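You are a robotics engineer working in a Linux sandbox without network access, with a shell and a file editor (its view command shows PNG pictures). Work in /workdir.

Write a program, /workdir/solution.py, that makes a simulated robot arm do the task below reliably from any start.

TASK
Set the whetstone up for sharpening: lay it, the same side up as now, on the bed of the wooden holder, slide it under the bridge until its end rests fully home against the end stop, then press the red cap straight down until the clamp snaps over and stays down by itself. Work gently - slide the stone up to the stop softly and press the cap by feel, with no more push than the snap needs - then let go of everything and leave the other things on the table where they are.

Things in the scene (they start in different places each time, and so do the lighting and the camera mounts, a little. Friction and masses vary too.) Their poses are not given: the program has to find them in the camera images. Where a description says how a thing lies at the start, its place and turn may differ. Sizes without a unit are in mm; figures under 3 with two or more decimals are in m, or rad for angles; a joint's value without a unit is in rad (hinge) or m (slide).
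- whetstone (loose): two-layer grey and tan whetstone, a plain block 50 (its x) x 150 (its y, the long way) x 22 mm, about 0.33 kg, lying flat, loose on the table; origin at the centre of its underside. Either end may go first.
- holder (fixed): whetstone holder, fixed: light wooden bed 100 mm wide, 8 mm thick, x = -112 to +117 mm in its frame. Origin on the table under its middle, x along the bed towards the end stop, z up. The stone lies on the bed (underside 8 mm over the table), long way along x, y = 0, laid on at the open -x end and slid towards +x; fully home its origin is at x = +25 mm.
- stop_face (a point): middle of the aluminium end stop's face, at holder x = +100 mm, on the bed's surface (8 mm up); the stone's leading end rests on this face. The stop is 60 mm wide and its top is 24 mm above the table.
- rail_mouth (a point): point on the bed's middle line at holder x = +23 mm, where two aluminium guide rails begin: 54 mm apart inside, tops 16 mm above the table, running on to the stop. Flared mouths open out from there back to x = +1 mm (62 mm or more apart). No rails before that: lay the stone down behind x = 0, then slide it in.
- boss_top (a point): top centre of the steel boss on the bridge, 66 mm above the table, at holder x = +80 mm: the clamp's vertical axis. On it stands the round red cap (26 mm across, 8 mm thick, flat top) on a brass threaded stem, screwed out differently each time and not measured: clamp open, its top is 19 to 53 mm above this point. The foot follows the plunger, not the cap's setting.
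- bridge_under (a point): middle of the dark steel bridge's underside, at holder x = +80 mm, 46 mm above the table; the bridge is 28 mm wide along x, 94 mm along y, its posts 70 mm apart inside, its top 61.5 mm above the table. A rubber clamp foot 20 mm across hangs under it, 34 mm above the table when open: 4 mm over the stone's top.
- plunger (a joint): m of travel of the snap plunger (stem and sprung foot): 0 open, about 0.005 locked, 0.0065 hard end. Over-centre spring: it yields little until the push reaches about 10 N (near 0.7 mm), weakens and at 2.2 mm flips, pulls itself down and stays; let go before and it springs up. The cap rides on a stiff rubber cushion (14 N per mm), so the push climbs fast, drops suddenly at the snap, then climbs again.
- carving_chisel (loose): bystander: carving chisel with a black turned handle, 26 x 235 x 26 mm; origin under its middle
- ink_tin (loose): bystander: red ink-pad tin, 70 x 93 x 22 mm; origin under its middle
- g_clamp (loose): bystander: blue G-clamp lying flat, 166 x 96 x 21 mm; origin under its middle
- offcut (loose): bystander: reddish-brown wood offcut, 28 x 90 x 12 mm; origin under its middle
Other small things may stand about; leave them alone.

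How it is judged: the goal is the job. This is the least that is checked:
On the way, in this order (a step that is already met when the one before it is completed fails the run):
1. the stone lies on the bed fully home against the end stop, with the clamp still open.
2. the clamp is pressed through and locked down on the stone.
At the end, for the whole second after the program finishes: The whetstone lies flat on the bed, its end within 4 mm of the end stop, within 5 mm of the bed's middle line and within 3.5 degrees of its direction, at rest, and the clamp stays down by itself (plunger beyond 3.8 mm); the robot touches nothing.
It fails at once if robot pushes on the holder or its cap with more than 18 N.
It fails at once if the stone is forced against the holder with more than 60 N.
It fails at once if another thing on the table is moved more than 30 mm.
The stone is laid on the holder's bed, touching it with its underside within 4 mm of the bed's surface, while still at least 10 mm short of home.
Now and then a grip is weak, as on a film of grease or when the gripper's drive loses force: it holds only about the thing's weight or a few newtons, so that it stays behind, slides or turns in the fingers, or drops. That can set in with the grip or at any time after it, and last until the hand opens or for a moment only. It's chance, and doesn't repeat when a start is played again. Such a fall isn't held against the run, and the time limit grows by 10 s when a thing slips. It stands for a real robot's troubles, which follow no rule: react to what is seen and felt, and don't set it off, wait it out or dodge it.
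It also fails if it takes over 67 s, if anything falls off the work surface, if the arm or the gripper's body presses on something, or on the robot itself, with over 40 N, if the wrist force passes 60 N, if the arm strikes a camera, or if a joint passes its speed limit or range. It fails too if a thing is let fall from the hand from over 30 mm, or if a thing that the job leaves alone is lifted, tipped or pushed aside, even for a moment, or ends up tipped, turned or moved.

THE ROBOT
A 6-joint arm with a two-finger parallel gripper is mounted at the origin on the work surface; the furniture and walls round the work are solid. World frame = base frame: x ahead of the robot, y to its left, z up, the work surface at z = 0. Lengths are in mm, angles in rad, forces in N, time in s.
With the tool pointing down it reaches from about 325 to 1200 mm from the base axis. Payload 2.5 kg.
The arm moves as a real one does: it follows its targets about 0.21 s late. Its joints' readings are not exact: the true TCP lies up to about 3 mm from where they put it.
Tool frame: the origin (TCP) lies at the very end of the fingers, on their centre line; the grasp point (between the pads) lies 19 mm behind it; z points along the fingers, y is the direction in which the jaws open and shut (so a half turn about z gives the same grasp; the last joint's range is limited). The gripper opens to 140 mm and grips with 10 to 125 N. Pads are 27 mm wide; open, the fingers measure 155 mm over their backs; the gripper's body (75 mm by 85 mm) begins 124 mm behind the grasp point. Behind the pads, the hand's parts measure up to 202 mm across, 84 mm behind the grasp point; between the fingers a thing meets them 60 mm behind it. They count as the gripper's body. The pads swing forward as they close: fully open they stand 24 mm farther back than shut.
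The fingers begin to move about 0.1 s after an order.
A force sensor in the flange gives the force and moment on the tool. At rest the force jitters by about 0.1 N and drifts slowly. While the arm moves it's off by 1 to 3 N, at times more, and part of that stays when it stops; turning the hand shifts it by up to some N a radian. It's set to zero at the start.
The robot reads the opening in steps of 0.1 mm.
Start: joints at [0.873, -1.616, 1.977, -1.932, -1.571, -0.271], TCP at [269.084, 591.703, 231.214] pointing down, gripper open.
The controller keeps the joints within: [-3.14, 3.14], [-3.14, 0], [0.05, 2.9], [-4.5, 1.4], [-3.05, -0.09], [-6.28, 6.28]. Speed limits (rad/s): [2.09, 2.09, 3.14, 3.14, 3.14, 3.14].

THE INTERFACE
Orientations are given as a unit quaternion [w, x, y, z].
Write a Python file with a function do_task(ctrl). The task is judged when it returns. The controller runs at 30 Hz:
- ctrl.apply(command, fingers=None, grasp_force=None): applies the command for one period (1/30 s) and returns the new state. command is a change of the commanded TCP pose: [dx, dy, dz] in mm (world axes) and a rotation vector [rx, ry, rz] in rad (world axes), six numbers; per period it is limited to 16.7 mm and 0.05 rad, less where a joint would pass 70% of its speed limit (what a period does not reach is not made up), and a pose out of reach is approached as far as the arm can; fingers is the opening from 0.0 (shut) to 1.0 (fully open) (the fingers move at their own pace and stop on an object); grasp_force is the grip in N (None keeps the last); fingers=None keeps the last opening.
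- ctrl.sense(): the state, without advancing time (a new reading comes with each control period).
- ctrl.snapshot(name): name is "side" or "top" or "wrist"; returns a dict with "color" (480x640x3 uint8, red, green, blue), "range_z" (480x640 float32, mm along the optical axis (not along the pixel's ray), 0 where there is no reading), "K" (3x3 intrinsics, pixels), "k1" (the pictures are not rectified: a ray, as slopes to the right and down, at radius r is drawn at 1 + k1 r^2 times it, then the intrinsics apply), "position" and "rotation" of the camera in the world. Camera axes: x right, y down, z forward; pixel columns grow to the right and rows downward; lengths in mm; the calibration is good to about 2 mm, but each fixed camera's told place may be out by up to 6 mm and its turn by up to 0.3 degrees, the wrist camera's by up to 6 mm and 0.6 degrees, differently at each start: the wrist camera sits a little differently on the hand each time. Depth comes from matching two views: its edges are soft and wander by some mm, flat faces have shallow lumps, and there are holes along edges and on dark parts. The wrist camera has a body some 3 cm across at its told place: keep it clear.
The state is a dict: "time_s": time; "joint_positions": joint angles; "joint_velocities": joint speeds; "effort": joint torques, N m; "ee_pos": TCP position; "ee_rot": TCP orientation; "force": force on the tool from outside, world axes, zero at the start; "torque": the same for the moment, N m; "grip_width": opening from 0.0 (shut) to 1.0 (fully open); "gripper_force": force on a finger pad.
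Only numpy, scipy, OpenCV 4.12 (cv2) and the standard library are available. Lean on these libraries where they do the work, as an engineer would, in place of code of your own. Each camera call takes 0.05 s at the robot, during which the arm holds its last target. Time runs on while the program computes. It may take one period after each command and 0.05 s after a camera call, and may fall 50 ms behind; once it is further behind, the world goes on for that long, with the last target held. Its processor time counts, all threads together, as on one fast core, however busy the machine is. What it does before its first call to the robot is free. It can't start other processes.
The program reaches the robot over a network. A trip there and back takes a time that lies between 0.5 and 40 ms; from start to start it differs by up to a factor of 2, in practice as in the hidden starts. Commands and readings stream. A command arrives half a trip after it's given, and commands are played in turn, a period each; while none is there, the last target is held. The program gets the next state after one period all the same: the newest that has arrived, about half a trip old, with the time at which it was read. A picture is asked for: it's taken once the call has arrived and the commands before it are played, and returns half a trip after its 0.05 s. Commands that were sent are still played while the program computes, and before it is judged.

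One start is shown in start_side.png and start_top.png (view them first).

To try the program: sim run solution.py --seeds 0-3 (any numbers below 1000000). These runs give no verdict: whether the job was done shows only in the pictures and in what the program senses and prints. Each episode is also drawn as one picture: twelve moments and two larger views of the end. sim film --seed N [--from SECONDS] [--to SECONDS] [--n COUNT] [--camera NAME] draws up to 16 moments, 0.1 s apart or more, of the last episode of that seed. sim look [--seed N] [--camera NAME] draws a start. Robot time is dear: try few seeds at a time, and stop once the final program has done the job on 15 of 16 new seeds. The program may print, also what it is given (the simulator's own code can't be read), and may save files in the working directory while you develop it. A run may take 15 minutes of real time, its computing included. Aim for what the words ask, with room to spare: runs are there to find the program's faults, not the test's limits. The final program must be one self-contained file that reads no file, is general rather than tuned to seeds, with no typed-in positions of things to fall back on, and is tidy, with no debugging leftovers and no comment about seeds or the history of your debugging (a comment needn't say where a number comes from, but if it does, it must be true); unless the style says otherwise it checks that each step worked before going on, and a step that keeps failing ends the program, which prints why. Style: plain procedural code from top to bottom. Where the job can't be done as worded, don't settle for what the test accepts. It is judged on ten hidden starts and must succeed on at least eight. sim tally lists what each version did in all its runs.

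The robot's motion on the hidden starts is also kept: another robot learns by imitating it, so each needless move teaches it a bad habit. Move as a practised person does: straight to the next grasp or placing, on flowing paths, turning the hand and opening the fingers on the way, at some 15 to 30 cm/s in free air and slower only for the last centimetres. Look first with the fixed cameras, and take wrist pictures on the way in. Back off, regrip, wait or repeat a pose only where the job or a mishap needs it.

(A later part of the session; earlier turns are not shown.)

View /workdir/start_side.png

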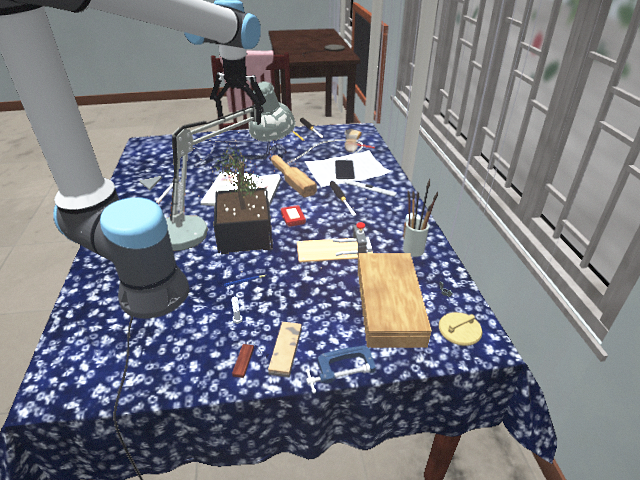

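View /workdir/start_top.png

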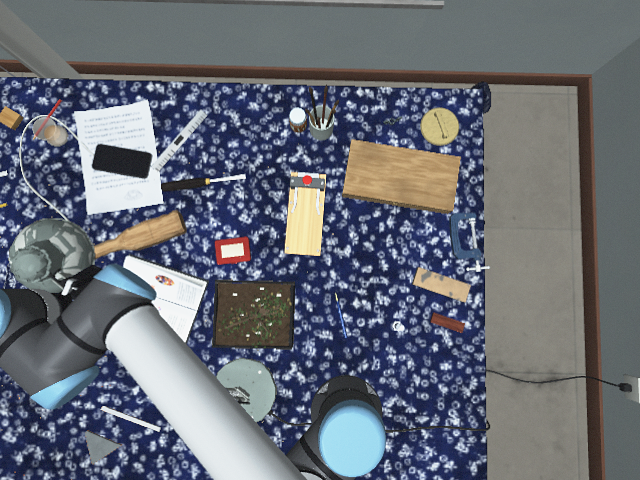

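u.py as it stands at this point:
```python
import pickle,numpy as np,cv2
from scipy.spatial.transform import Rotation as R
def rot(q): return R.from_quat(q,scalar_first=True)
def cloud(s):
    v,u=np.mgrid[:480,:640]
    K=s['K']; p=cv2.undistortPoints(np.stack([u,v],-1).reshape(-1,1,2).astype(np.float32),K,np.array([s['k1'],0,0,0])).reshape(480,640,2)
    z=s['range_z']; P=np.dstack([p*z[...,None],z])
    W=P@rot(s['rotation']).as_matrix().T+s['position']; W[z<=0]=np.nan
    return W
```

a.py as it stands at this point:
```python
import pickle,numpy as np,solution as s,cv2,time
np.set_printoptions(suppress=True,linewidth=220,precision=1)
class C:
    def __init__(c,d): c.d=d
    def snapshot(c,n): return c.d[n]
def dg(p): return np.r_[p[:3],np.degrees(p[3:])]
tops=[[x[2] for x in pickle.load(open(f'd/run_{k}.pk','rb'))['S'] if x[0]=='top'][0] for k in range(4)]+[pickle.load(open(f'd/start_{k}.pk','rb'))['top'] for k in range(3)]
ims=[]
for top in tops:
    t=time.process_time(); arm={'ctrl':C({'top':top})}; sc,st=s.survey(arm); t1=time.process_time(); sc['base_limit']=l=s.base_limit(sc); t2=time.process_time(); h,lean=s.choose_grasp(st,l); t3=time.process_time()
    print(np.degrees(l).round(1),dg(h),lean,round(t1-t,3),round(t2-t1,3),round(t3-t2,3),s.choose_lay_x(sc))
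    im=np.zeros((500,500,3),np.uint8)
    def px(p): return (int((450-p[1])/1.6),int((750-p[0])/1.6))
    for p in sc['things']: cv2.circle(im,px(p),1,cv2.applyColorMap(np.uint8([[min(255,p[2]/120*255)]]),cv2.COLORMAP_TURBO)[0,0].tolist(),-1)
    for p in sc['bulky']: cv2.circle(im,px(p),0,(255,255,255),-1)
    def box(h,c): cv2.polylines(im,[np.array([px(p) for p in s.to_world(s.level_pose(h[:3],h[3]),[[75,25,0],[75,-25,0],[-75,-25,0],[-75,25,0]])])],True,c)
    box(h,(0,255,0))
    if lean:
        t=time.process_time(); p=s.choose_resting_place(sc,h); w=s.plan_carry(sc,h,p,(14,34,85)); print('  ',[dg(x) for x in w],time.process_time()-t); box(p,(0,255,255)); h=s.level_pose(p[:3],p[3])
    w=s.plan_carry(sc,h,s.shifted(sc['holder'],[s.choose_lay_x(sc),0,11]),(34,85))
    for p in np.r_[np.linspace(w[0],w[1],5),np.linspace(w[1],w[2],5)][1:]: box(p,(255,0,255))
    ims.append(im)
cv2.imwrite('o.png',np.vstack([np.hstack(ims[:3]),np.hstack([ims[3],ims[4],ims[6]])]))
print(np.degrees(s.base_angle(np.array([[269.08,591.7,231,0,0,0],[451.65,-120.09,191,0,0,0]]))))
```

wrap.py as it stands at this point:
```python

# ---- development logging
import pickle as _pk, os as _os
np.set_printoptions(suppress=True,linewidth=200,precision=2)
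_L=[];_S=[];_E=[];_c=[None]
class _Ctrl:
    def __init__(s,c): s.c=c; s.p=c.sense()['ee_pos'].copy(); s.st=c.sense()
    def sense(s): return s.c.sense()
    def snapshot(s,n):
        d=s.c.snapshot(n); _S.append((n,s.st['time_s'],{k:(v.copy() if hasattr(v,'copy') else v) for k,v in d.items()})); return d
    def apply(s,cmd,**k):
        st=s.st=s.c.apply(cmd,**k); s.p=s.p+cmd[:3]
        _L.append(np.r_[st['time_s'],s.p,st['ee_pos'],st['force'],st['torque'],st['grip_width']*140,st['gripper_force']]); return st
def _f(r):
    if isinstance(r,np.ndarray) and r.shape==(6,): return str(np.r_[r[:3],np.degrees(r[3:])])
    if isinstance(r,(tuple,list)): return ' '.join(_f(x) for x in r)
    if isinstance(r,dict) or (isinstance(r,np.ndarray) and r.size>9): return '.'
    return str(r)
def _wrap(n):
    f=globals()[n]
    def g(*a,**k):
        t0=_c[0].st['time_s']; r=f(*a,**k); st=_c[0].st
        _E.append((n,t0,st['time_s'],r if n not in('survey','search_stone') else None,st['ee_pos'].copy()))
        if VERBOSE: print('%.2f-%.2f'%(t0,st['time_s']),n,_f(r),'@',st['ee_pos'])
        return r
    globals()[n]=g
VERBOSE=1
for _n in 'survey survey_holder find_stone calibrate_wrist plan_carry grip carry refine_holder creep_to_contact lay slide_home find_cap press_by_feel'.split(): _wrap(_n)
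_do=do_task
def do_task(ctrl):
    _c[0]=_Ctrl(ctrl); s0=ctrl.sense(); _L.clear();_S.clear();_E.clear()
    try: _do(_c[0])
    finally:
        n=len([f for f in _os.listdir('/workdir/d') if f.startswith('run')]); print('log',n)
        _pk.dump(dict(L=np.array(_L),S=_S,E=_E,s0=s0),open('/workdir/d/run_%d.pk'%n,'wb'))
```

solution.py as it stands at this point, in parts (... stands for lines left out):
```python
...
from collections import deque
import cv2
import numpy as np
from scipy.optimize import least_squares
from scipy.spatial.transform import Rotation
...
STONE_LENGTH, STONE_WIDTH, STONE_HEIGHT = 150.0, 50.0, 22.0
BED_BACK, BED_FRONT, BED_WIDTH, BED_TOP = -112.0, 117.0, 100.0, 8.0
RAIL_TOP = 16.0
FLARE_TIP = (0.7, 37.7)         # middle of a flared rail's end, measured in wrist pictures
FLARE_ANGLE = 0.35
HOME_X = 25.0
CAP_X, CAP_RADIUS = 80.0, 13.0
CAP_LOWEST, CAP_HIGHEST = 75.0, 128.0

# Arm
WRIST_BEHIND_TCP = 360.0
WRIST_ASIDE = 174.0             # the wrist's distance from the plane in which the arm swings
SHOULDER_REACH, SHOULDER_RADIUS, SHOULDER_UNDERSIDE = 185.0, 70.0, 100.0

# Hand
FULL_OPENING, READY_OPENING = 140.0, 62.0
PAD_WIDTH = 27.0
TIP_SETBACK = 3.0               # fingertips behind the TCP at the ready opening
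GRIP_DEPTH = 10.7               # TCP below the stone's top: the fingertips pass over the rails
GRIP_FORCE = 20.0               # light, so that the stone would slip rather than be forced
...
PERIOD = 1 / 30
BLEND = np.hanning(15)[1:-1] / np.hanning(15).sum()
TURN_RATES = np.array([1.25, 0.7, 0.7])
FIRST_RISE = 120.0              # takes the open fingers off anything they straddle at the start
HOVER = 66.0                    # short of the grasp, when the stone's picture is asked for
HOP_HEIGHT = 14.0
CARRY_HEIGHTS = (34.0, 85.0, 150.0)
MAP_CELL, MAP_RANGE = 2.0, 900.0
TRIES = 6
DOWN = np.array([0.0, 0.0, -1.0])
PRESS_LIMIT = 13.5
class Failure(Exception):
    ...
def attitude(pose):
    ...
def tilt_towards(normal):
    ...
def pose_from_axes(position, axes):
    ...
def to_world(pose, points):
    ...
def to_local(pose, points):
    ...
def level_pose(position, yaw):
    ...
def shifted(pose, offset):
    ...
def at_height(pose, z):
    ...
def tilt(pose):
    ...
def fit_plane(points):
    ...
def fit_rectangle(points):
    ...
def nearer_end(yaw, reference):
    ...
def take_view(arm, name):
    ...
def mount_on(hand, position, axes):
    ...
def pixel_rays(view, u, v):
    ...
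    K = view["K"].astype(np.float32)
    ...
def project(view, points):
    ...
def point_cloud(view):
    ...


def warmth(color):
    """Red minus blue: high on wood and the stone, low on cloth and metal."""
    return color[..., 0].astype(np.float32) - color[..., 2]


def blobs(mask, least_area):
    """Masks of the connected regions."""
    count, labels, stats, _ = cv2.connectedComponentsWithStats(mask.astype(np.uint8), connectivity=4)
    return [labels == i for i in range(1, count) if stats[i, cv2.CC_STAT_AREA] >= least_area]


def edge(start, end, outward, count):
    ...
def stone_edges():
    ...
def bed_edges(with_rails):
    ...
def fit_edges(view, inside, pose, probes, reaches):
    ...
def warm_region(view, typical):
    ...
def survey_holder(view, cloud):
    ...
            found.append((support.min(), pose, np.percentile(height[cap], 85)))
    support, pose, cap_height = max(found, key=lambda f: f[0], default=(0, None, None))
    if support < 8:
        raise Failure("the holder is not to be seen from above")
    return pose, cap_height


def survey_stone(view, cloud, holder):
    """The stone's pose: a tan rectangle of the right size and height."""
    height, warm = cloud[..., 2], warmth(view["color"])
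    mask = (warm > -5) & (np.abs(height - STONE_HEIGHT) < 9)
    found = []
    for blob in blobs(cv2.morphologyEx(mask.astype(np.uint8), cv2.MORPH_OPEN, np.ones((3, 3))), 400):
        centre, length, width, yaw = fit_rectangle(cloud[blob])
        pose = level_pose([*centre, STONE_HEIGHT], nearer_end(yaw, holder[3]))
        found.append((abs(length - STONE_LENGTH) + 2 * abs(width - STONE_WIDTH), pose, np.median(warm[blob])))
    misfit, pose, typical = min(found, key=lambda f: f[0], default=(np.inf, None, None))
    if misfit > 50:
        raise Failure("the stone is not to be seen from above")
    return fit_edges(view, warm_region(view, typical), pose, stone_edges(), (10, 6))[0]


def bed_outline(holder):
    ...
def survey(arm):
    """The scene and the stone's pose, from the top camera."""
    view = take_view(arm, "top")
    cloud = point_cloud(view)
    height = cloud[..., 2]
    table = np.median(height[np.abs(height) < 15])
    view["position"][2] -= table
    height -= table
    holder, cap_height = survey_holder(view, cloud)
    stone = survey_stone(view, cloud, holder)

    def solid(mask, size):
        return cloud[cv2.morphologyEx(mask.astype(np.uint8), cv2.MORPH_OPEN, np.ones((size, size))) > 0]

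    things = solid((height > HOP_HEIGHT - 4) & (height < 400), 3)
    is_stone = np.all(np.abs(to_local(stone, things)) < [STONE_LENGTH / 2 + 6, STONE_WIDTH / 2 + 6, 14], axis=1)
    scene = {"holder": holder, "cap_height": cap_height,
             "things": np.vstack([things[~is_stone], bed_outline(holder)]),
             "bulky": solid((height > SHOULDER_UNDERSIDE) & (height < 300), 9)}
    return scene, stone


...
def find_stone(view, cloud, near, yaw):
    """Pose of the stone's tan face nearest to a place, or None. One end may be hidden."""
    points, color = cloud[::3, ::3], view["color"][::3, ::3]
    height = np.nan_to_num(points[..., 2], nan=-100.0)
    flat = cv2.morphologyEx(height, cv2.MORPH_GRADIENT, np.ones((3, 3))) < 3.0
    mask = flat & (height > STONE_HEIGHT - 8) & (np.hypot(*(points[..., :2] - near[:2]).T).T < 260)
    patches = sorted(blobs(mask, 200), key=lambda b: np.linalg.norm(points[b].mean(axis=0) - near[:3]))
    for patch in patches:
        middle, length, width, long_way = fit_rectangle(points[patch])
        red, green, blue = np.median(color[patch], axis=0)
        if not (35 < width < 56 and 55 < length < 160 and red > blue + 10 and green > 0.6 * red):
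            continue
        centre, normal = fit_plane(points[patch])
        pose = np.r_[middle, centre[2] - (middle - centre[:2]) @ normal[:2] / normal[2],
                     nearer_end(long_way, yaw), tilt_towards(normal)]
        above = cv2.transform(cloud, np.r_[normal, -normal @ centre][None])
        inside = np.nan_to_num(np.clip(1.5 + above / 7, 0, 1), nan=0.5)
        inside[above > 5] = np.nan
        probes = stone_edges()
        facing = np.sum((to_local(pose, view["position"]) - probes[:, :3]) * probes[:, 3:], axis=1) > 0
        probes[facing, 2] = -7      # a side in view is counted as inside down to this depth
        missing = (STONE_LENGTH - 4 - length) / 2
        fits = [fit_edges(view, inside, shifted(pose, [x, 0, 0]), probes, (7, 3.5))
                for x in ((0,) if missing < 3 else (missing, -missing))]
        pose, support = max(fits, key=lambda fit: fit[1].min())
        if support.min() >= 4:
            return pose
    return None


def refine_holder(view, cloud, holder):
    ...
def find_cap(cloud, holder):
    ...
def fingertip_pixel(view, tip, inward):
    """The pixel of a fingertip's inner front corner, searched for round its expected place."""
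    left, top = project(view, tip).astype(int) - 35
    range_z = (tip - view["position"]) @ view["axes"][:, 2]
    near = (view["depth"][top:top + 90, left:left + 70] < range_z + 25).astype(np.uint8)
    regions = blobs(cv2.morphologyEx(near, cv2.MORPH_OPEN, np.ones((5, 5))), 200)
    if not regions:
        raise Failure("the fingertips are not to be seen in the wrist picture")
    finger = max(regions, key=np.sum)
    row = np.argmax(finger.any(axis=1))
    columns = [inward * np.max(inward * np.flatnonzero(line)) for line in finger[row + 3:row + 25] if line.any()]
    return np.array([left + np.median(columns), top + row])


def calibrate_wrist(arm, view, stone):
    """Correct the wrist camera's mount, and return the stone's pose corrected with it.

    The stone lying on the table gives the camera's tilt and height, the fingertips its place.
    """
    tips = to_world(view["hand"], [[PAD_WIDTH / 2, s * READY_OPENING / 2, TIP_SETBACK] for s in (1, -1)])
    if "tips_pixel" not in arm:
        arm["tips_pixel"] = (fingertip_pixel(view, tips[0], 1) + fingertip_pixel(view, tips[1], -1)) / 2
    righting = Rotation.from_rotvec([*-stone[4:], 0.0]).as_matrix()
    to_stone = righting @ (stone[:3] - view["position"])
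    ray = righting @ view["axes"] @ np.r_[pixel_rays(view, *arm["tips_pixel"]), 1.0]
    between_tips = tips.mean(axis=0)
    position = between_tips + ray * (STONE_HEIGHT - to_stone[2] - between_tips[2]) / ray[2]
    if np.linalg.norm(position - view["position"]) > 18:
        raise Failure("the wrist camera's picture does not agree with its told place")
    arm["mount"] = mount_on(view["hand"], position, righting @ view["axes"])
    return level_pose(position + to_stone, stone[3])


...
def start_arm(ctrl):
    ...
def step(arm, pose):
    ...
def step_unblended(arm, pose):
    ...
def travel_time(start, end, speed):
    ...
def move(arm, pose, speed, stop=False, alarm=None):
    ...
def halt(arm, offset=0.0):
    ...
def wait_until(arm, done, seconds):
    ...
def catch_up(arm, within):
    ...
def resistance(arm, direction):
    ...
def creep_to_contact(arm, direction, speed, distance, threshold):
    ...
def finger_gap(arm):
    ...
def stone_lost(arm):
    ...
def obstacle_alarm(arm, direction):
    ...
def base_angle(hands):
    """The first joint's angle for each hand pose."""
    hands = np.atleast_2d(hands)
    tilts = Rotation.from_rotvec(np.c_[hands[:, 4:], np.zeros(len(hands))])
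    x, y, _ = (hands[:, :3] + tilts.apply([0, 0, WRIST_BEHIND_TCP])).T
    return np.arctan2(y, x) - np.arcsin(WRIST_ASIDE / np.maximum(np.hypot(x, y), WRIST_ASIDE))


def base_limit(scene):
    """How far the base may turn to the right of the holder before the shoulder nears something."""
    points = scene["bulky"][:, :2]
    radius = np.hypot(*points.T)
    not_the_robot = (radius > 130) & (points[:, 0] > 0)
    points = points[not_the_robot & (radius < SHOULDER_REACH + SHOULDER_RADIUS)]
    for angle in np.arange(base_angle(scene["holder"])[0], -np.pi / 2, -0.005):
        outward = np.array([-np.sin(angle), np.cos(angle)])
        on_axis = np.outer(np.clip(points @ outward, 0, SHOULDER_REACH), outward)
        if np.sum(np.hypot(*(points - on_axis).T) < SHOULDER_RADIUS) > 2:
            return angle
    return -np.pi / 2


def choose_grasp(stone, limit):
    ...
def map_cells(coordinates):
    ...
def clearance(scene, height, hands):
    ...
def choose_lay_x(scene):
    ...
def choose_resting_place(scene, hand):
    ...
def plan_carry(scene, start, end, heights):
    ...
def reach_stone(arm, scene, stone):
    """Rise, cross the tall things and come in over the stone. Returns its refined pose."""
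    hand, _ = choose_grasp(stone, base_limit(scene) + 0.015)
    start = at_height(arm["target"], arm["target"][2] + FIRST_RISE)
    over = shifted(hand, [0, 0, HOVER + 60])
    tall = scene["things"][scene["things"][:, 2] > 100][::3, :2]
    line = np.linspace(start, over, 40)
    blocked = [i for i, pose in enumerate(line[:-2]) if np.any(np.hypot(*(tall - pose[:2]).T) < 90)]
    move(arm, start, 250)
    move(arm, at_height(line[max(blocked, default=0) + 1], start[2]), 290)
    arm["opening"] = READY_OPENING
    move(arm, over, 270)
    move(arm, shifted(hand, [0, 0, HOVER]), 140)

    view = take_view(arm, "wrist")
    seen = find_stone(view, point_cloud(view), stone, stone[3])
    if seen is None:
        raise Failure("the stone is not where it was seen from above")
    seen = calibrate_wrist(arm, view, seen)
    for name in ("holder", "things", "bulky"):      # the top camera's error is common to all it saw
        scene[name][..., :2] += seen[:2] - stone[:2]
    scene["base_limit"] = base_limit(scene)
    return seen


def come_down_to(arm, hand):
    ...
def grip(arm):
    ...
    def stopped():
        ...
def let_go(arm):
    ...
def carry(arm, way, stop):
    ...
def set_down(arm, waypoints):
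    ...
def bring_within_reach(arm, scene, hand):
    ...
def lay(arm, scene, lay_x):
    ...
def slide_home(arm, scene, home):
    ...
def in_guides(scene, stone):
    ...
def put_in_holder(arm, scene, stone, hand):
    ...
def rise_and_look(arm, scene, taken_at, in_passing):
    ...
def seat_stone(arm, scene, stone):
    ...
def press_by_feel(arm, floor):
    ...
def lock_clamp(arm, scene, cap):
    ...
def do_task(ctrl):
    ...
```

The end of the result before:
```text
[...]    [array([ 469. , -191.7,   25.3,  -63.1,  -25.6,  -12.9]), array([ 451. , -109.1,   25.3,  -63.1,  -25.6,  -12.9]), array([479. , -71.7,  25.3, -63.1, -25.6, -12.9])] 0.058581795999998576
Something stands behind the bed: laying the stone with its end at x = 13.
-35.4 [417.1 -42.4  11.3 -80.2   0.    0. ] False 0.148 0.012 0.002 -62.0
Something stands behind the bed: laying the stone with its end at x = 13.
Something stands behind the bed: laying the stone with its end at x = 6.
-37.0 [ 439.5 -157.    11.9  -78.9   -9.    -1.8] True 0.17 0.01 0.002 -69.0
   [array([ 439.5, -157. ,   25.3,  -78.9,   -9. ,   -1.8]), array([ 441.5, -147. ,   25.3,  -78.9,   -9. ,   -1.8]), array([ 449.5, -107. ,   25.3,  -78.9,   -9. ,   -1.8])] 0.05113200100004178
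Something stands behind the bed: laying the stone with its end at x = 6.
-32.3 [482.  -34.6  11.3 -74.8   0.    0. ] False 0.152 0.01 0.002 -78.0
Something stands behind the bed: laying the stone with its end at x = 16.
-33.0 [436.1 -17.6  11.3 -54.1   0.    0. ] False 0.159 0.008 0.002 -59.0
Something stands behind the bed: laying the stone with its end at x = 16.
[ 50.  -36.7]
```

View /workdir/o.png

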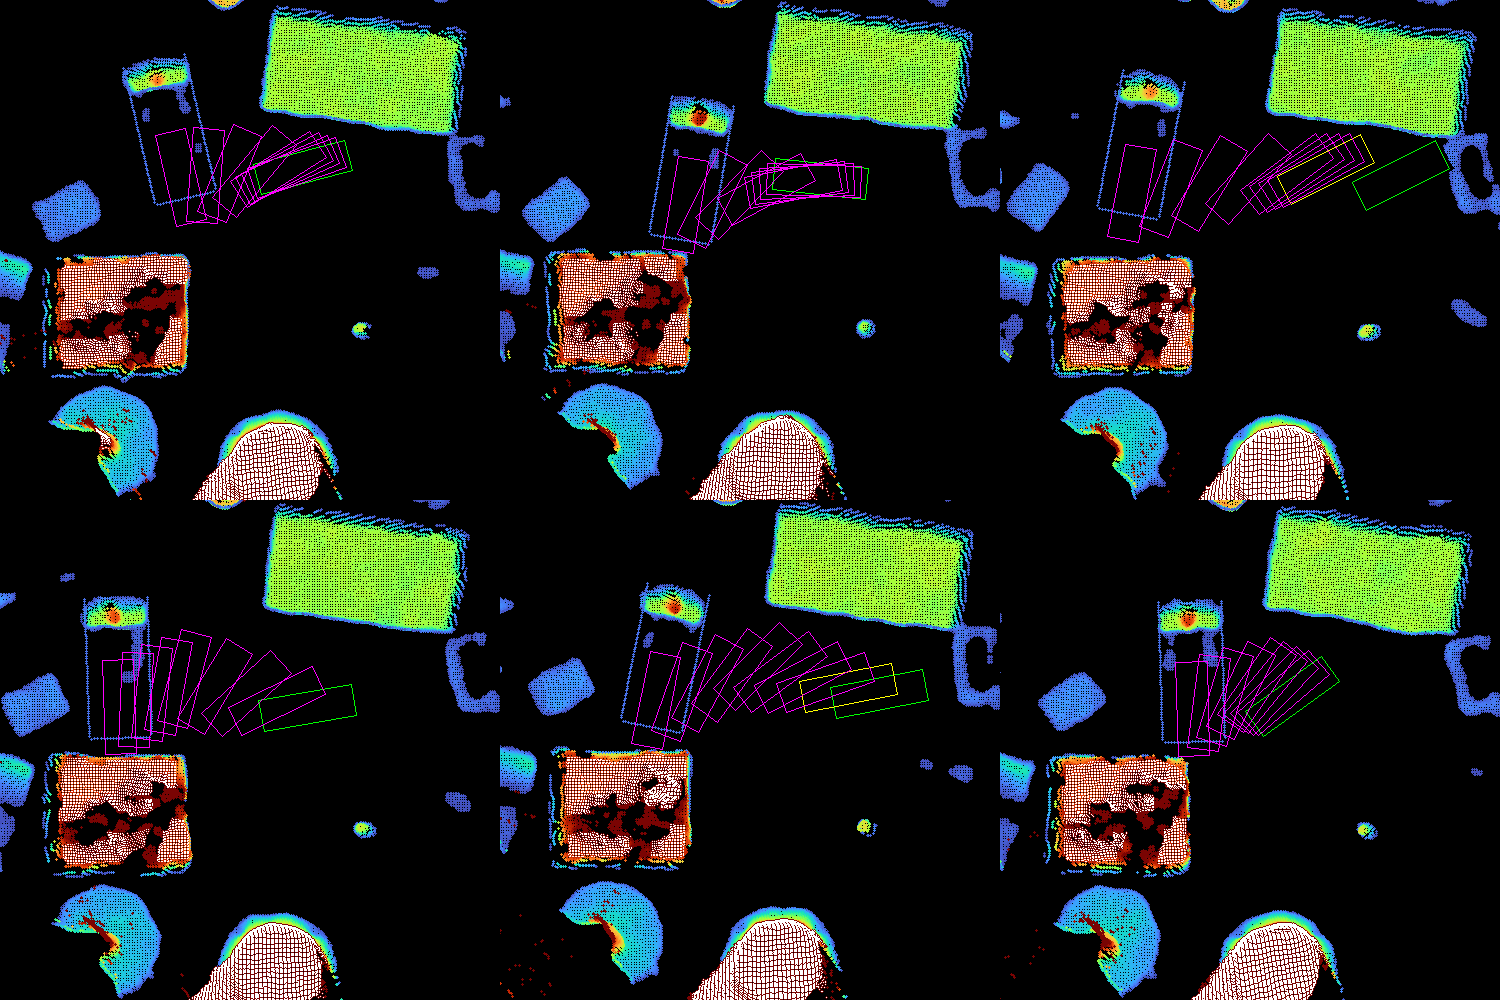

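```bash
cd /workdir; python3 - <<'E'
s=open('solution.py').read()
i=s.index('    def solid(mask'); j=s.index('    return scene, stone')
s=s[:i]+'''    things = cloud[opened((height > HOP_HEIGHT - 4) & (height < 400), 3)]
    is_stone = np.all(np.abs(to_local(stone, things)) < [STONE_LENGTH / 2 + 6, STONE_WIDTH / 2 + 6, 14], axis=1)
    # Depth edges are soft: a thing's outline lies well below its top.
    bulky = [cloud[blob] for blob in blobs(opened((height > 0.65 * SHOULDER_UNDERSIDE) & (height < 300), 7), 700)
             if np.median(height[blob]) > SHOULDER_UNDERSIDE]
    scene = {"holder": holder, "cap_height": cap_height,
             "things": np.vstack([things[~is_stone], bed_outline(holder)]),
             "bulky": np.vstack([np.empty((0, 3)), *bulky])}
'''+s[j:]
s=s.replace("survey_stone(view, cloud, holder)\n\n    things","survey_stone(view, cloud, holder)\n    things")
s=s.replace('''def blobs(''','''def opened(mask, size):
    """The mask without its parts narrower than so many pixels."""
    return cv2.morphologyEx(mask.astype(np.uint8), cv2.MORPH_OPEN, np.ones((size, size))) > 0


def blobs(''')
s=s.replace("blobs(cv2.morphologyEx(mask.astype(np.uint8), cv2.MORPH_OPEN, np.ones((3, 3))), 400)","blobs(opened(mask, 3), 400)")
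s=s.replace('''    near = (view["depth"][top:top + 90, left:left + 70] < range_z + 25).astype(np.uint8)
    regions = blobs(cv2.morphologyEx(near, cv2.MORPH_OPEN, np.ones((5, 5))), 200)''','''    regions = blobs(opened(view["depth"][top:top + 90, left:left + 70] < range_z + 25, 5), 200)''')
open('solution.py','w').write(s)
E
cat > b.py <<'E'
import pickle,numpy as np,solution as s,glob
np.set_printoptions(suppress=True,linewidth=220,precision=1)
class C:
    def __init__(c,d): c.d=d
    def snapshot(c,n): return c.d[n]
Ds=[pickle.load(open(f,'rb')) for f in sorted(glob.glob('d/run_*'))]
for top,E in [([x[2] for x in D['S'] if x[0]=='top'][0],D['E']) for D in Ds]+[(pickle.load(open(f'd/start_{k}.pk','rb'))['top'],[]) for k in range(3)]:
    sc,st=s.survey({'ctrl':C({'top':top})}); a=s.base_limit(sc); cal=[e[3] for e in E if e[0]=='calibrate_wrist']; sh=cal[0][:2]-st[:2] if cal else np.zeros(2)
    sc['bulky'][:,:2]+=sh; B=sc['bulky']; r=np.hypot(B[:,0],B[:,1]); print(np.degrees([a,s.base_limit(sc)]),sh,((B[:,0]>0)&(B[:,0]<130)&(r>130)&(r<330)).sum())
E
python3 b.py
```

```text
[-90. -90.] [ 5.8 -9.5] 0
[-90. -90.] [ 1.9 -5.6] 0
[-29.8 -29.8] [0. 0.] 0
[-90. -90.] [ 5.  -8.8] 0
[-90. -90.] [0. 0.] 0
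[-30.5 -30.5] [0. 0.] 0
[-90. -90.] [0. 0.] 0
```

```bash
cd /workdir; python3 - <<'E'
s=open('solution.py').read()
i=s.index('    # Depth edges are soft'); j=s.index('    scene = {')
s=s[:i]+'''    # Depth edges are soft, so a thing's outline lies well below its top; foliage leaves holes within it.
    raised = (height > 0.65 * SHOULDER_UNDERSIDE) & (height < 300)
    bulky = [cloud[blob & raised] for blob in blobs(opened(raised | np.isnan(height), 7), 1500)
             if np.sum(height[blob] > SHOULDER_UNDERSIDE) > 500]
'''+s[j:]
open('solution.py','w').write(s)
E
python3 b.py
```

```text
[-31.4 -32.8] [ 5.8 -9.5] 0
[-31.5 -32.1] [ 1.9 -5.6] 0
[-29.8 -29.8] [0. 0.] 0
[-32.5 -33.1] [ 5.  -8.8] 0
[-33.6 -33.6] [0. 0.] 0
[-30.5 -30.5] [0. 0.] 0
[-30.7 -30.7] [0. 0.] 0
```

```bash
cd /workdir; sed -i "s/'survey survey_holder find_stone calibrate_wrist plan_carry grip carry refine_holder creep_to_contact lay slide_home find_cap press_by_feel'/'survey base_limit choose_grasp find_stone calibrate_wrist plan_carry grip carry refine_holder set_down lay slide_home find_cap press_by_feel'/" wrap.py; sed -i "s/st\['gripper_force'\]\])/st['gripper_force'],st['joint_positions']])/" wrap.py; sed -i "s/print('log',n)/print('log',n,'min q1',np.degrees(np.array(_L)[:,15].min()).round(1))/" wrap.py; cat solution.py wrap.py > dbg.py; for s in 11 8; do sim run dbg.py --seeds $s; done
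```

```text
seed 11: ran (5.43 s)
  peaks (forces smoothed over 0.04 s; joint_speed as a share of its limit): {'wrist_N': 1.72, 'joint_speed': 0.35}
  printed:
    0.00-0.00 survey . [ 469.04 -191.71   22.    -63.13    0.      0.  ] @ [269.08 591.73 231.23]
    0.00-0.00 base_limit -0.5194756090357688 @ [269.08 591.73 231.23]
    0.00-0.00 choose_grasp [ 469.04 -191.71   13.78  -63.13  -31.69  -16.06] True @ [269.08 591.73 231.23]
    4.05-4.05 find_stone None @ [ 437.66 -123.28  117.58]
    Giving up: the stone is not where it was seen from above.
    log 4 min q1 -19.7
seed 11 drawn, picture: /workdir/pics/film_9_11.png
1 run
seed 8: ran (21.72 s)
  peaks (forces smoothed over 0.04 s; joint_speed as a share of its limit): {'wrist_N': 15.29, 'joint_speed': 0.3}
  printed:
    0.00-0.00 survey . [ 388.12 -242.41   22.     47.19    0.      0.  ] @ [269.08 591.71 231.23]
    Something stands behind the bed: laying the stone with its end at x = 9.
    0.00-0.00 base_limit -0.5823204630250693 @ [269.08 591.71 231.23]
    0.00-0.00 choose_grasp [ 388.12 -242.41   13.38   47.19  -21.86   20.25] True @ [269.08 591.71 231.23]
    4.25-4.25 find_stone [ 390.26 -239.96   25.81   47.3    -0.67   -0.48] @ [ 426.57 -191.2   123.05]
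    4.25-4.25 calibrate_wrist [ 389.98 -242.4    22.     47.3     0.      0.  ] @ [ 426.57 -191.2   123.05]
    4.25-4.25 base_limit -0.5975733263729615 @ [ 426.57 -191.2   123.05]
    4.25-4.25 choose_grasp [ 389.98 -242.4    13.14   47.3   -19.37   17.87] True @ [ 426.57 -191.2   123.05]
    5.55-5.55 plan_carry [ 389.98 -242.4    25.3    47.3   -19.37   17.87] [ 401.98 -210.4    25.3    47.3   -19.37   17.87] [449.98 -82.4   25.3   47.3  -19.37  17.87] @ [ 390.23 -242.01   14.  ]
    5.55-5.82 grip True @ [ 390.15 -242.51   13.36]
    5.82-6.75 carry True @ [ 419.06 -166.03   24.95]
    6.75-7.98 set_down True @ [449.92 -82.4   13.15]
    8.82-8.82 find_stone [449.87 -82.74  21.42  46.96   0.12   0.1 ] @ [449.34 -82.31  12.68]
    8.82-8.82 calibrate_wrist [450.07 -82.48  22.    46.96   0.     0.  ] @ [449.34 -82.31  12.68]
    8.82-8.82 choose_grasp [450.07 -82.48  11.3   46.96   0.     0.  ] False @ [449.34 -82.31  12.68]
    9.32-9.32 plan_carry [450.07 -82.48  45.3   46.96   0.     0.  ] [482.8   66.94  45.3   27.88   0.     0.  ] [426.59 202.58  45.3    8.8    0.     0.  ] @ [449.67 -82.46  11.88]
    9.32-9.58 grip True @ [450.14 -82.66  11.49]
    9.58-11.75 carry True @ [431.38 191.    45.06]
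    11.92-11.92 find_stone [426.91 200.65  55.28   8.69   0.01  -0.23] @ [427.36 200.19  45.08]
    11.92-11.92 refine_holder [492.55 216.28   0.2    8.9    0.     0.  ] @ [427.36 200.19  45.08]
    11.92-13.62 set_down True @ [427.49 205.97  19.59]
    11.75-13.62 lay [517.55 220.06  19.61   9.33   0.     0.  ] @ [427.49 205.97  19.59]
    13.62-16.15 slide_home None @ [517.41 220.06  19.61]
    17.12-17.12 find_stone [518.65 219.99  29.91   9.43   0.14  -0.28] @ [517.61 220.07  68.48]
    17.12-17.12 find_cap [570.83 227.94 114.58] @ [517.61 220.07  68.48]
    18.22-19.52 press_by_feel True 112.18436394644198 @ [570.89 227.95 114.06]
    20.35-20.35 find_cap [569.88 225.41 109.55] @ [571.15 227.96 166.34]
    The stone is home and the clamp is locked.
    log 5 min q1 -33.8
seed 8 drawn, picture: /workdir/pics/film_10_8.png
1 run
```

```bash
cd /workdir; cat > c.py <<'E'
from u import *
import sys
ims=[];hs=[]
for a in sys.argv[1:]:
    k,i=map(int,a.split(':')); s=pickle.load(open(f'd/run_{k}.pk','rb'))['S'][i][2]
    ims.append(np.vstack([s['color'][...,::-1],cv2.applyColorMap(np.clip((np.nan_to_num(cloud(s)[...,2],nan=-20)+20)/140*255,0,255).astype(np.uint8),cv2.COLORMAP_TURBO)]))
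cv2.imwrite('o.png',np.hstack(ims))
E
python3 c.py 4:2 5:2 5:6
```

View /workdir/o.png

View /workdir/pics/film_10_8.png

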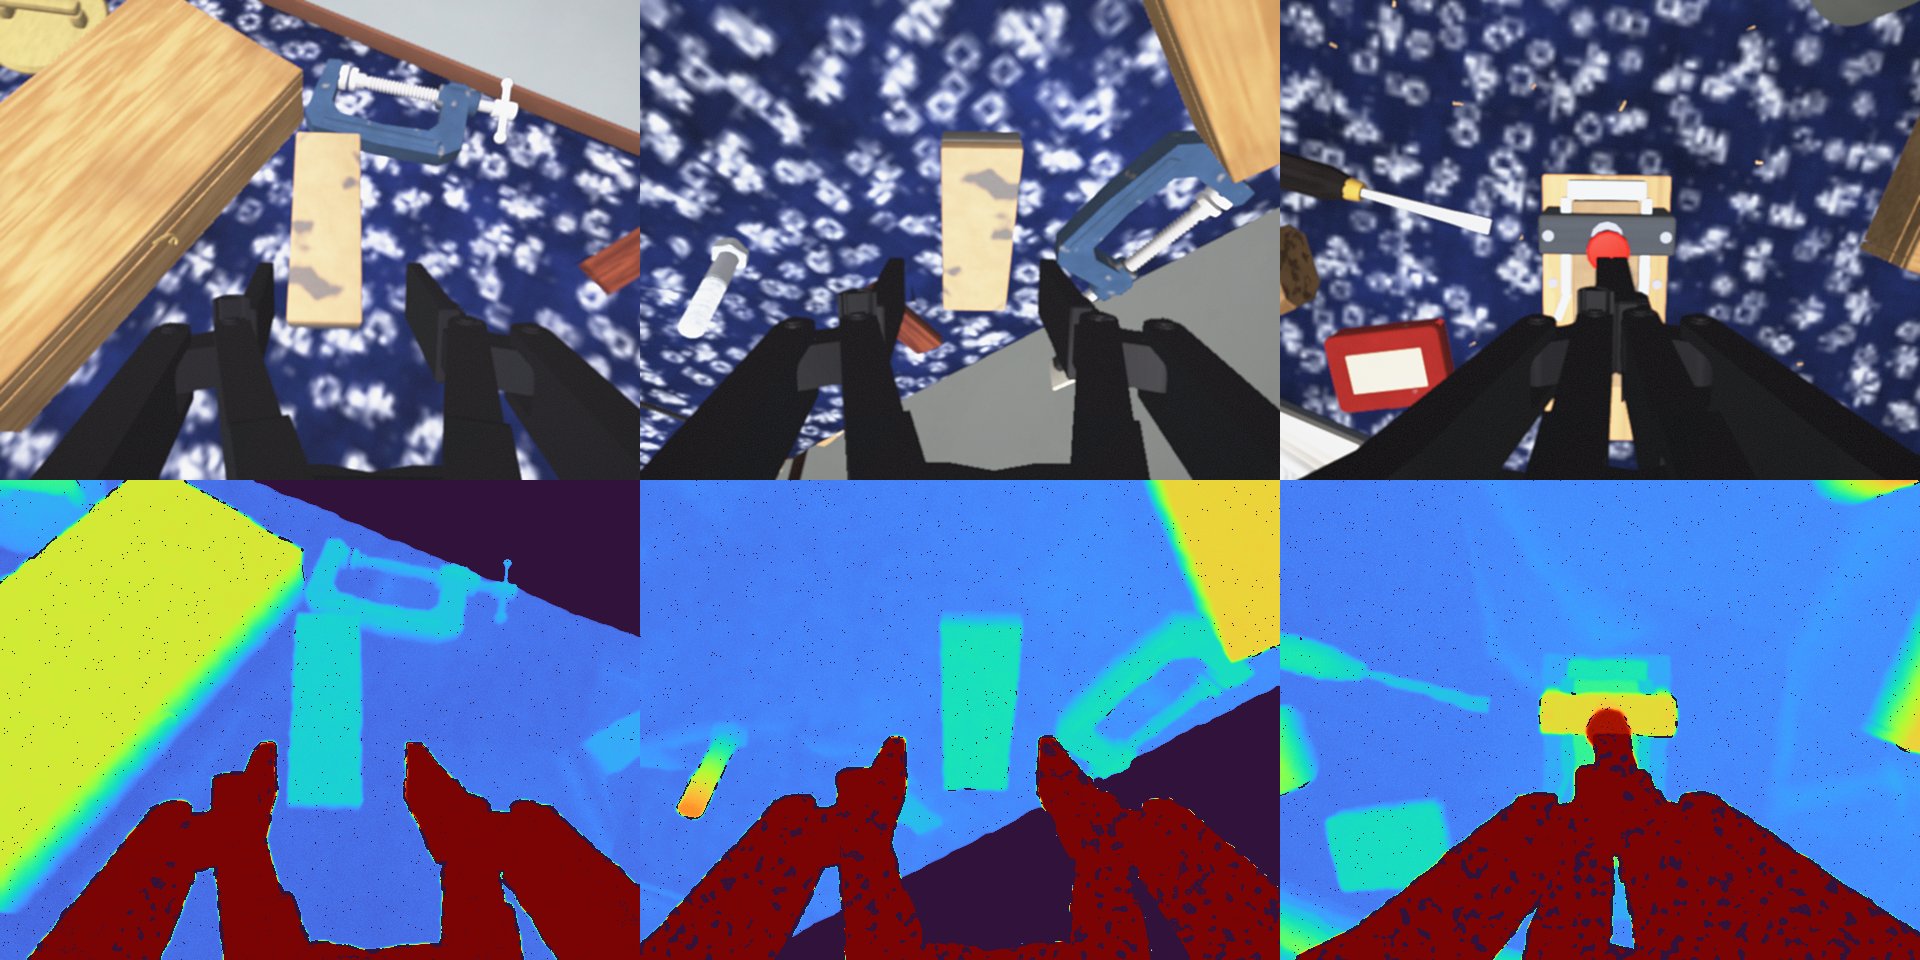

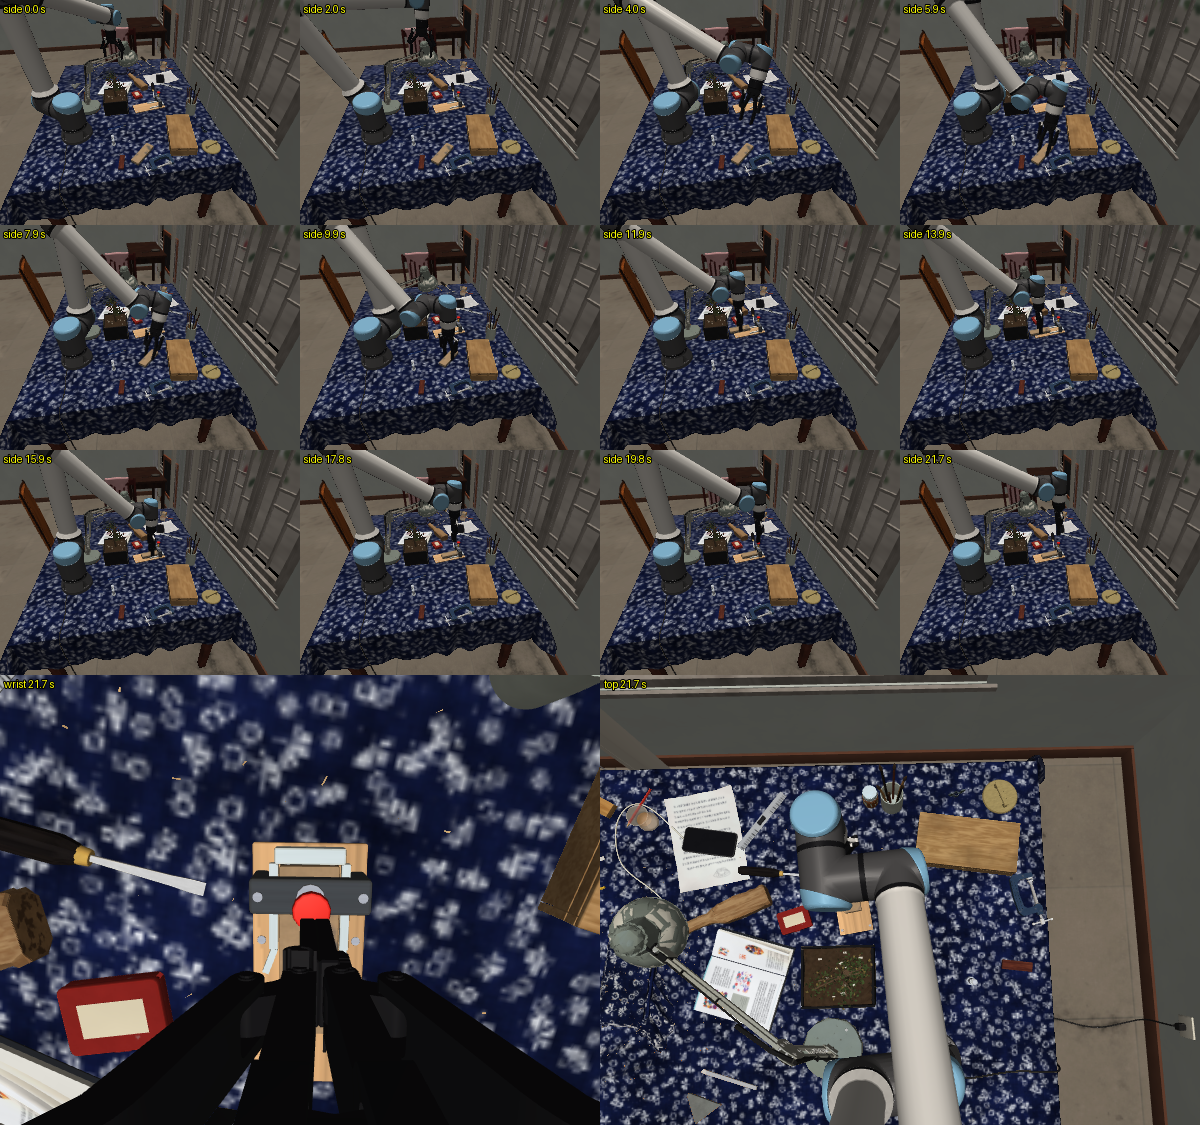

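```bash
cd /workdir; python3 - <<'E'
s=open('solution.py').read()
def rep(a,b):
    global s
    assert s.count(a)==1,a
    s=s.replace(a,b)
rep('''    mask = flat & (height > STONE_HEIGHT - 8) & (np.hypot(*(points[..., :2] - near[:2]).T).T < 260)
''','''    close_by = np.hypot(points[..., 0] - near[0], points[..., 1] - near[1]) < 260
    mask = flat & close_by & (height > BED_TOP + 4) & (warmth(color) > -22)
''')
rep('185.0, 70.0, 100.0','183.0, 73.0, 100.0')
rep('base_limit(scene) + 0.015','base_limit(scene)')
rep('''    if seen is None:
''','''    if seen is None or np.linalg.norm(seen[:3] - stone[:3]) > 35:
''')
open('solution.py','w').write(s)
E
cat solution.py wrap.py > dbg.py; for s in 11 32 34; do sim run dbg.py --seeds $s; done
```

```text
seed 11: ran (25.29 s)
  peaks (forces smoothed over 0.04 s; joint_speed as a share of its limit): {'wrist_N': 13.37, 'joint_speed': 0.35}
  printed:
    0.00-0.00 survey . [ 469.04 -191.71   22.    -63.13    0.      0.  ] @ [269.08 591.73 231.23]
    0.00-0.00 base_limit -0.5044756090357689 @ [269.08 591.73 231.23]
    0.00-0.00 choose_grasp [ 469.04 -191.71   13.78  -63.13  -31.69  -16.06] True @ [269.08 591.73 231.23]
    4.05-4.05 find_stone [ 475.43 -192.83   20.82  -63.59   -0.21    0.11] @ [ 437.66 -123.28  117.58]
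    4.05-4.05 calibrate_wrist [ 478.76 -194.51   22.    -63.59    0.      0.  ] @ [ 437.66 -123.28  117.58]
    4.05-4.05 base_limit -0.5662906712743541 @ [ 437.66 -123.28  117.58]
    4.05-4.05 choose_grasp [ 478.76 -194.51   13.14  -63.59  -23.61  -11.72] True @ [ 437.66 -123.28  117.58]
    5.45-5.45 plan_carry [ 478.76 -194.51   25.3   -63.59  -23.61  -11.72] [ 462.2  -101.87   25.3   -63.59  -23.61  -11.72] [488.76 -84.51  25.3  -63.59 -23.61 -11.72] @ [ 478.56 -194.22   13.75]
    5.45-5.72 grip True @ [ 478.87 -194.6    13.32]
    5.72-6.45 carry True @ [ 471.55 -152.73   24.41]
    6.45-7.58 set_down True @ [488.6  -84.47  13.38]
    8.42-8.42 find_stone [488.65 -83.47  21.36 -63.8   -0.13   0.18] @ [488.82 -84.68  12.23]
    8.42-8.42 calibrate_wrist [488.67 -83.46  22.   -63.8    0.     0.  ] @ [488.82 -84.68  12.23]
    8.42-8.42 choose_grasp [488.67 -83.46  11.3  -63.8    0.     0.  ] False @ [488.82 -84.68  12.23]
    8.95-8.95 plan_carry [488.67 -83.46  45.3  -63.8    0.     0.  ] [463.99 124.23  45.3  -29.28   0.     0.  ] [450.7  236.06  45.3  -10.69   0.     0.  ] @ [488.92 -84.16  11.8 ]
    8.95-9.22 grip True @ [488.87 -83.73  11.48]
    9.22-11.48 carry True @ [452.2  223.31  45.11]
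    11.65-11.65 find_stone [451.05 234.46  50.43 -11.65  -0.06   0.34] @ [450.75 233.39  45.03]
    11.65-11.65 refine_holder [528.62 226.16  -0.45 -10.87   0.     0.  ] @ [450.75 233.39  45.03]
    11.65-13.18 set_down True @ [451.59 240.16  24.24]
    11.48-13.18 lay None @ [451.59 240.16  24.24]
    14.38-14.38 find_stone [452.23 240.13  29.71 -10.46  -0.3    0.04] @ [451.82 240.17  96.  ]
    14.38-14.38 find_cap None @ [451.82 240.17  96.  ]
    The stone is not home: gripping it anew.
    14.38-14.38 choose_grasp [452.23 240.13  19.01 -10.46   0.     0.  ] False @ [451.82 240.17  96.  ]
    15.85-16.12 grip True @ [452.39 240.13  19.21]
    16.12-16.12 find_stone [452.54 240.87  29.63 -10.96  -0.17  -0.  ] @ [452.39 240.13  19.21]
    16.12-16.12 refine_holder [528.64 225.92  -0.52 -10.96   0.     0.  ] @ [452.39 240.13  19.21]
    16.12-17.25 set_down True @ [452.13 239.89  19.21]
    16.12-17.25 lay [553.07 220.43  19.24 -10.45   0.     0.  ] @ [452.13 239.89  19.21]
    17.25-19.95 slide_home None @ [553.1  220.44  19.28]
    20.78-20.78 find_stone [554.11 220.75  29.75 -10.5   -0.33   0.  ] @ [553.19 220.42  51.51]
    20.78-20.78 find_cap [606.39 211.3   89.72] @ [553.19 220.42  51.51]
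    21.85-23.08 press_by_feel True 87.55296299962718 @ [606.42 211.27  89.46]
    23.92-23.92 find_cap [606.86 210.    84.78] @ [606.7  211.3  141.49]
    The stone is home and the clamp is locked.
    log 6 min q1 -32.2
seed 11 drawn, picture: /workdir/pics/film_11_11.png
1 run
seed 32: ran (21.17 s)
  peaks (forces smoothed over 0.04 s; joint_speed as a share of its limit): {'wrist_N': 10.69, 'joint_speed': 0.31}
  printed:
    0.00-0.00 survey . [ 397.8  -165.02   22.    -67.76    0.      0.  ] @ [269.07 591.7  231.22]
    0.00-0.00 base_limit -0.5546440968772925 @ [269.07 591.7  231.22]
    0.00-0.00 choose_grasp [ 397.8  -165.02   13.38  -67.76  -27.58  -11.28] True @ [269.07 591.7  231.22]
    3.98-3.98 find_stone [ 401.1  -177.1    29.15  -68.24   -0.06   -0.61] @ [ 375.97 -104.81  122.61]
    3.98-3.98 calibrate_wrist [ 398.24 -179.38   22.    -68.24    0.      0.  ] @ [ 375.97 -104.81  122.61]
    3.98-3.98 base_limit -0.5440087472116669 @ [ 375.97 -104.81  122.61]
    3.98-3.98 choose_grasp [ 398.24 -179.38   13.7   -68.24  -31.93  -12.75] True @ [ 375.97 -104.81  122.61]
    5.35-5.35 plan_carry [ 398.24 -179.38   25.3   -68.24  -31.93  -12.75] [ 410.24 -155.38   25.3   -68.24  -31.93  -12.75] [458.24 -59.38  25.3  -68.24 -31.93 -12.75] @ [ 398.01 -178.85   14.4 ]
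    5.35-5.62 grip True @ [ 398.38 -179.51   13.98]
    5.62-6.38 carry True @ [ 419.86 -136.3    24.27]
    6.38-7.45 set_down True @ [458.06 -59.34  14.13]
    8.48-8.48 find_stone [457.7  -58.94  21.05 -68.39   0.02   0.06] @ [458.23 -59.69  12.75]
    8.48-8.48 calibrate_wrist [457.73 -58.89  22.   -68.39   0.     0.  ] @ [458.23 -59.69  12.75]
    8.48-8.48 choose_grasp [457.73 -58.89  11.3  -68.39   0.     0.  ] False @ [458.23 -59.69  12.75]
    9.02-9.02 plan_carry [457.73 -58.89  45.3  -68.39   0.     0.  ] [468.67 -13.71  45.3  -55.34   0.     0.  ] [512.41 167.03  45.3   -3.1    0.     0.  ] @ [458.08 -59.34  11.98]
    9.02-9.28 grip True @ [457.99 -59.14  11.55]
    9.28-11.15 carry True @ [509.51 155.14  45.09]
    11.32-11.32 find_stone [512.51 164.84  55.08  -3.93  -0.08   0.33] @ [511.53 164.61  45.03]
    11.32-11.32 refine_holder [591.56 164.99  -0.21  -3.24   0.     0.  ] @ [511.53 164.61  45.03]
    11.32-12.92 set_down True @ [512.53 169.37  19.7 ]
    11.15-12.92 lay [615.6  163.56  19.76  -3.07   0.     0.  ] @ [512.53 169.37  19.7 ]
    12.92-15.75 slide_home None @ [616.01 163.52  19.78]
    16.68-16.68 find_stone [617.84 162.77  30.09  -3.12  -0.28   0.  ] @ [616.13 163.54  66.06]
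    16.68-16.68 find_cap [671.9  160.96 107.94] @ [616.13 163.54  66.06]
    17.77-18.98 press_by_feel True 105.94554371135884 @ [671.95 160.96 107.89]
    19.81-19.81 find_cap [671.75 159.98 103.62] @ [672.21 160.94 160.36]
    The stone is home and the clamp is locked.
    log 7 min q1 -30.9
seed 32 drawn, picture: /workdir/pics/film_12_32.png
1 run
seed 34: ran (20.28 s)
  peaks (forces smoothed over 0.04 s; joint_speed as a share of its limit): {'wrist_N': 10.47, 'joint_speed': 0.47}
  printed:
    0.00-0.00 survey . [ 492.55 -113.51   22.     83.85    0.      0.  ] @ [269.09 591.69 231.21]
    0.00-0.00 base_limit -0.5296239117297422 @ [269.09 591.69 231.21]
    0.00-0.00 choose_grasp [ 492.55 -113.51   11.62   83.85   -4.56    0.49] True @ [269.09 591.69 231.21]
    3.98-3.98 find_stone [ 494.34 -113.15   25.36   83.83   -0.31   -0.56] @ [491.38 -95.82 136.24]
    3.98-3.98 calibrate_wrist [ 496.43 -110.5    22.     83.83    0.      0.  ] @ [491.38 -95.82 136.24]
    3.98-3.98 base_limit -0.5645817509257687 @ [491.38 -95.82 136.24]
    3.98-3.98 choose_grasp [ 496.43 -110.5    11.38   83.83   -1.14    0.12] True @ [491.38 -95.82 136.24]
    5.28-5.28 plan_carry [ 496.43 -110.5    25.3    83.83   -1.14    0.12] [465.04 -80.39  25.3   83.83  -1.14   0.12] [486.43 -60.5   25.3   83.83  -1.14   0.12] @ [ 496.33 -110.42   12.37]
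    5.28-5.55 grip True @ [ 496.67 -110.61   11.67]
    5.55-6.05 carry True @ [ 493.22 -107.47   18.72]
    6.05-7.22 set_down True @ [486.31 -60.43  11.68]
    7.42-7.42 find_stone [486.48 -60.94  21.77  83.81   0.     0.04] @ [486.28 -60.42  11.61]
    7.42-7.42 calibrate_wrist [486.48 -60.88  22.    83.81   0.     0.  ] @ [486.28 -60.42  11.61]
    7.42-7.42 choose_grasp [486.48 -60.88  11.3   83.81   0.     0.  ] False @ [486.28 -60.42  11.61]
    7.92-7.92 plan_carry [486.48 -60.88  45.3   83.81   0.     0.  ] [486.74  -4.41  45.3   68.15   0.     0.  ] [428.05 215.74  45.3    5.48   0.     0.  ] @ [486.37 -60.64  11.45]
    7.92-8.18 grip True @ [486.62 -60.93  11.44]
    8.18-10.28 carry True @ [431.3  203.35  45.05]
    10.45-10.45 find_stone [427.48 213.65  55.53   6.     0.02  -0.05] @ [428.47 213.18  45.04]
    10.45-10.45 refine_holder [506.71 226.1    0.82   5.54   0.     0.  ] @ [428.47 213.18  45.04]
    10.45-12.25 set_down True @ [429.77 218.5   19.56]
    10.28-12.25 lay [532.44 228.43  19.63   5.7    0.     0.  ] @ [429.77 218.5   19.56]
    12.25-14.72 slide_home None @ [531.69 228.4   19.57]
    15.62-15.62 find_stone [533.29 228.42  30.15   5.75   0.17  -0.56] @ [531.82 228.41  59.69]
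    15.62-15.62 find_cap [585.51 233.58 101.9 ] @ [531.82 228.41  59.69]
    16.71-18.07 press_by_feel True 98.95235028927193 @ [585.54 233.59 100.84]
    18.91-18.91 find_cap [587.44 234.69  96.73] @ [585.83 233.64 153.6 ]
    The stone is home and the clamp is locked.
    log 8 min q1 -31.8
seed 34 drawn, picture: /workdir/pics/film_13_34.png
1 run
```

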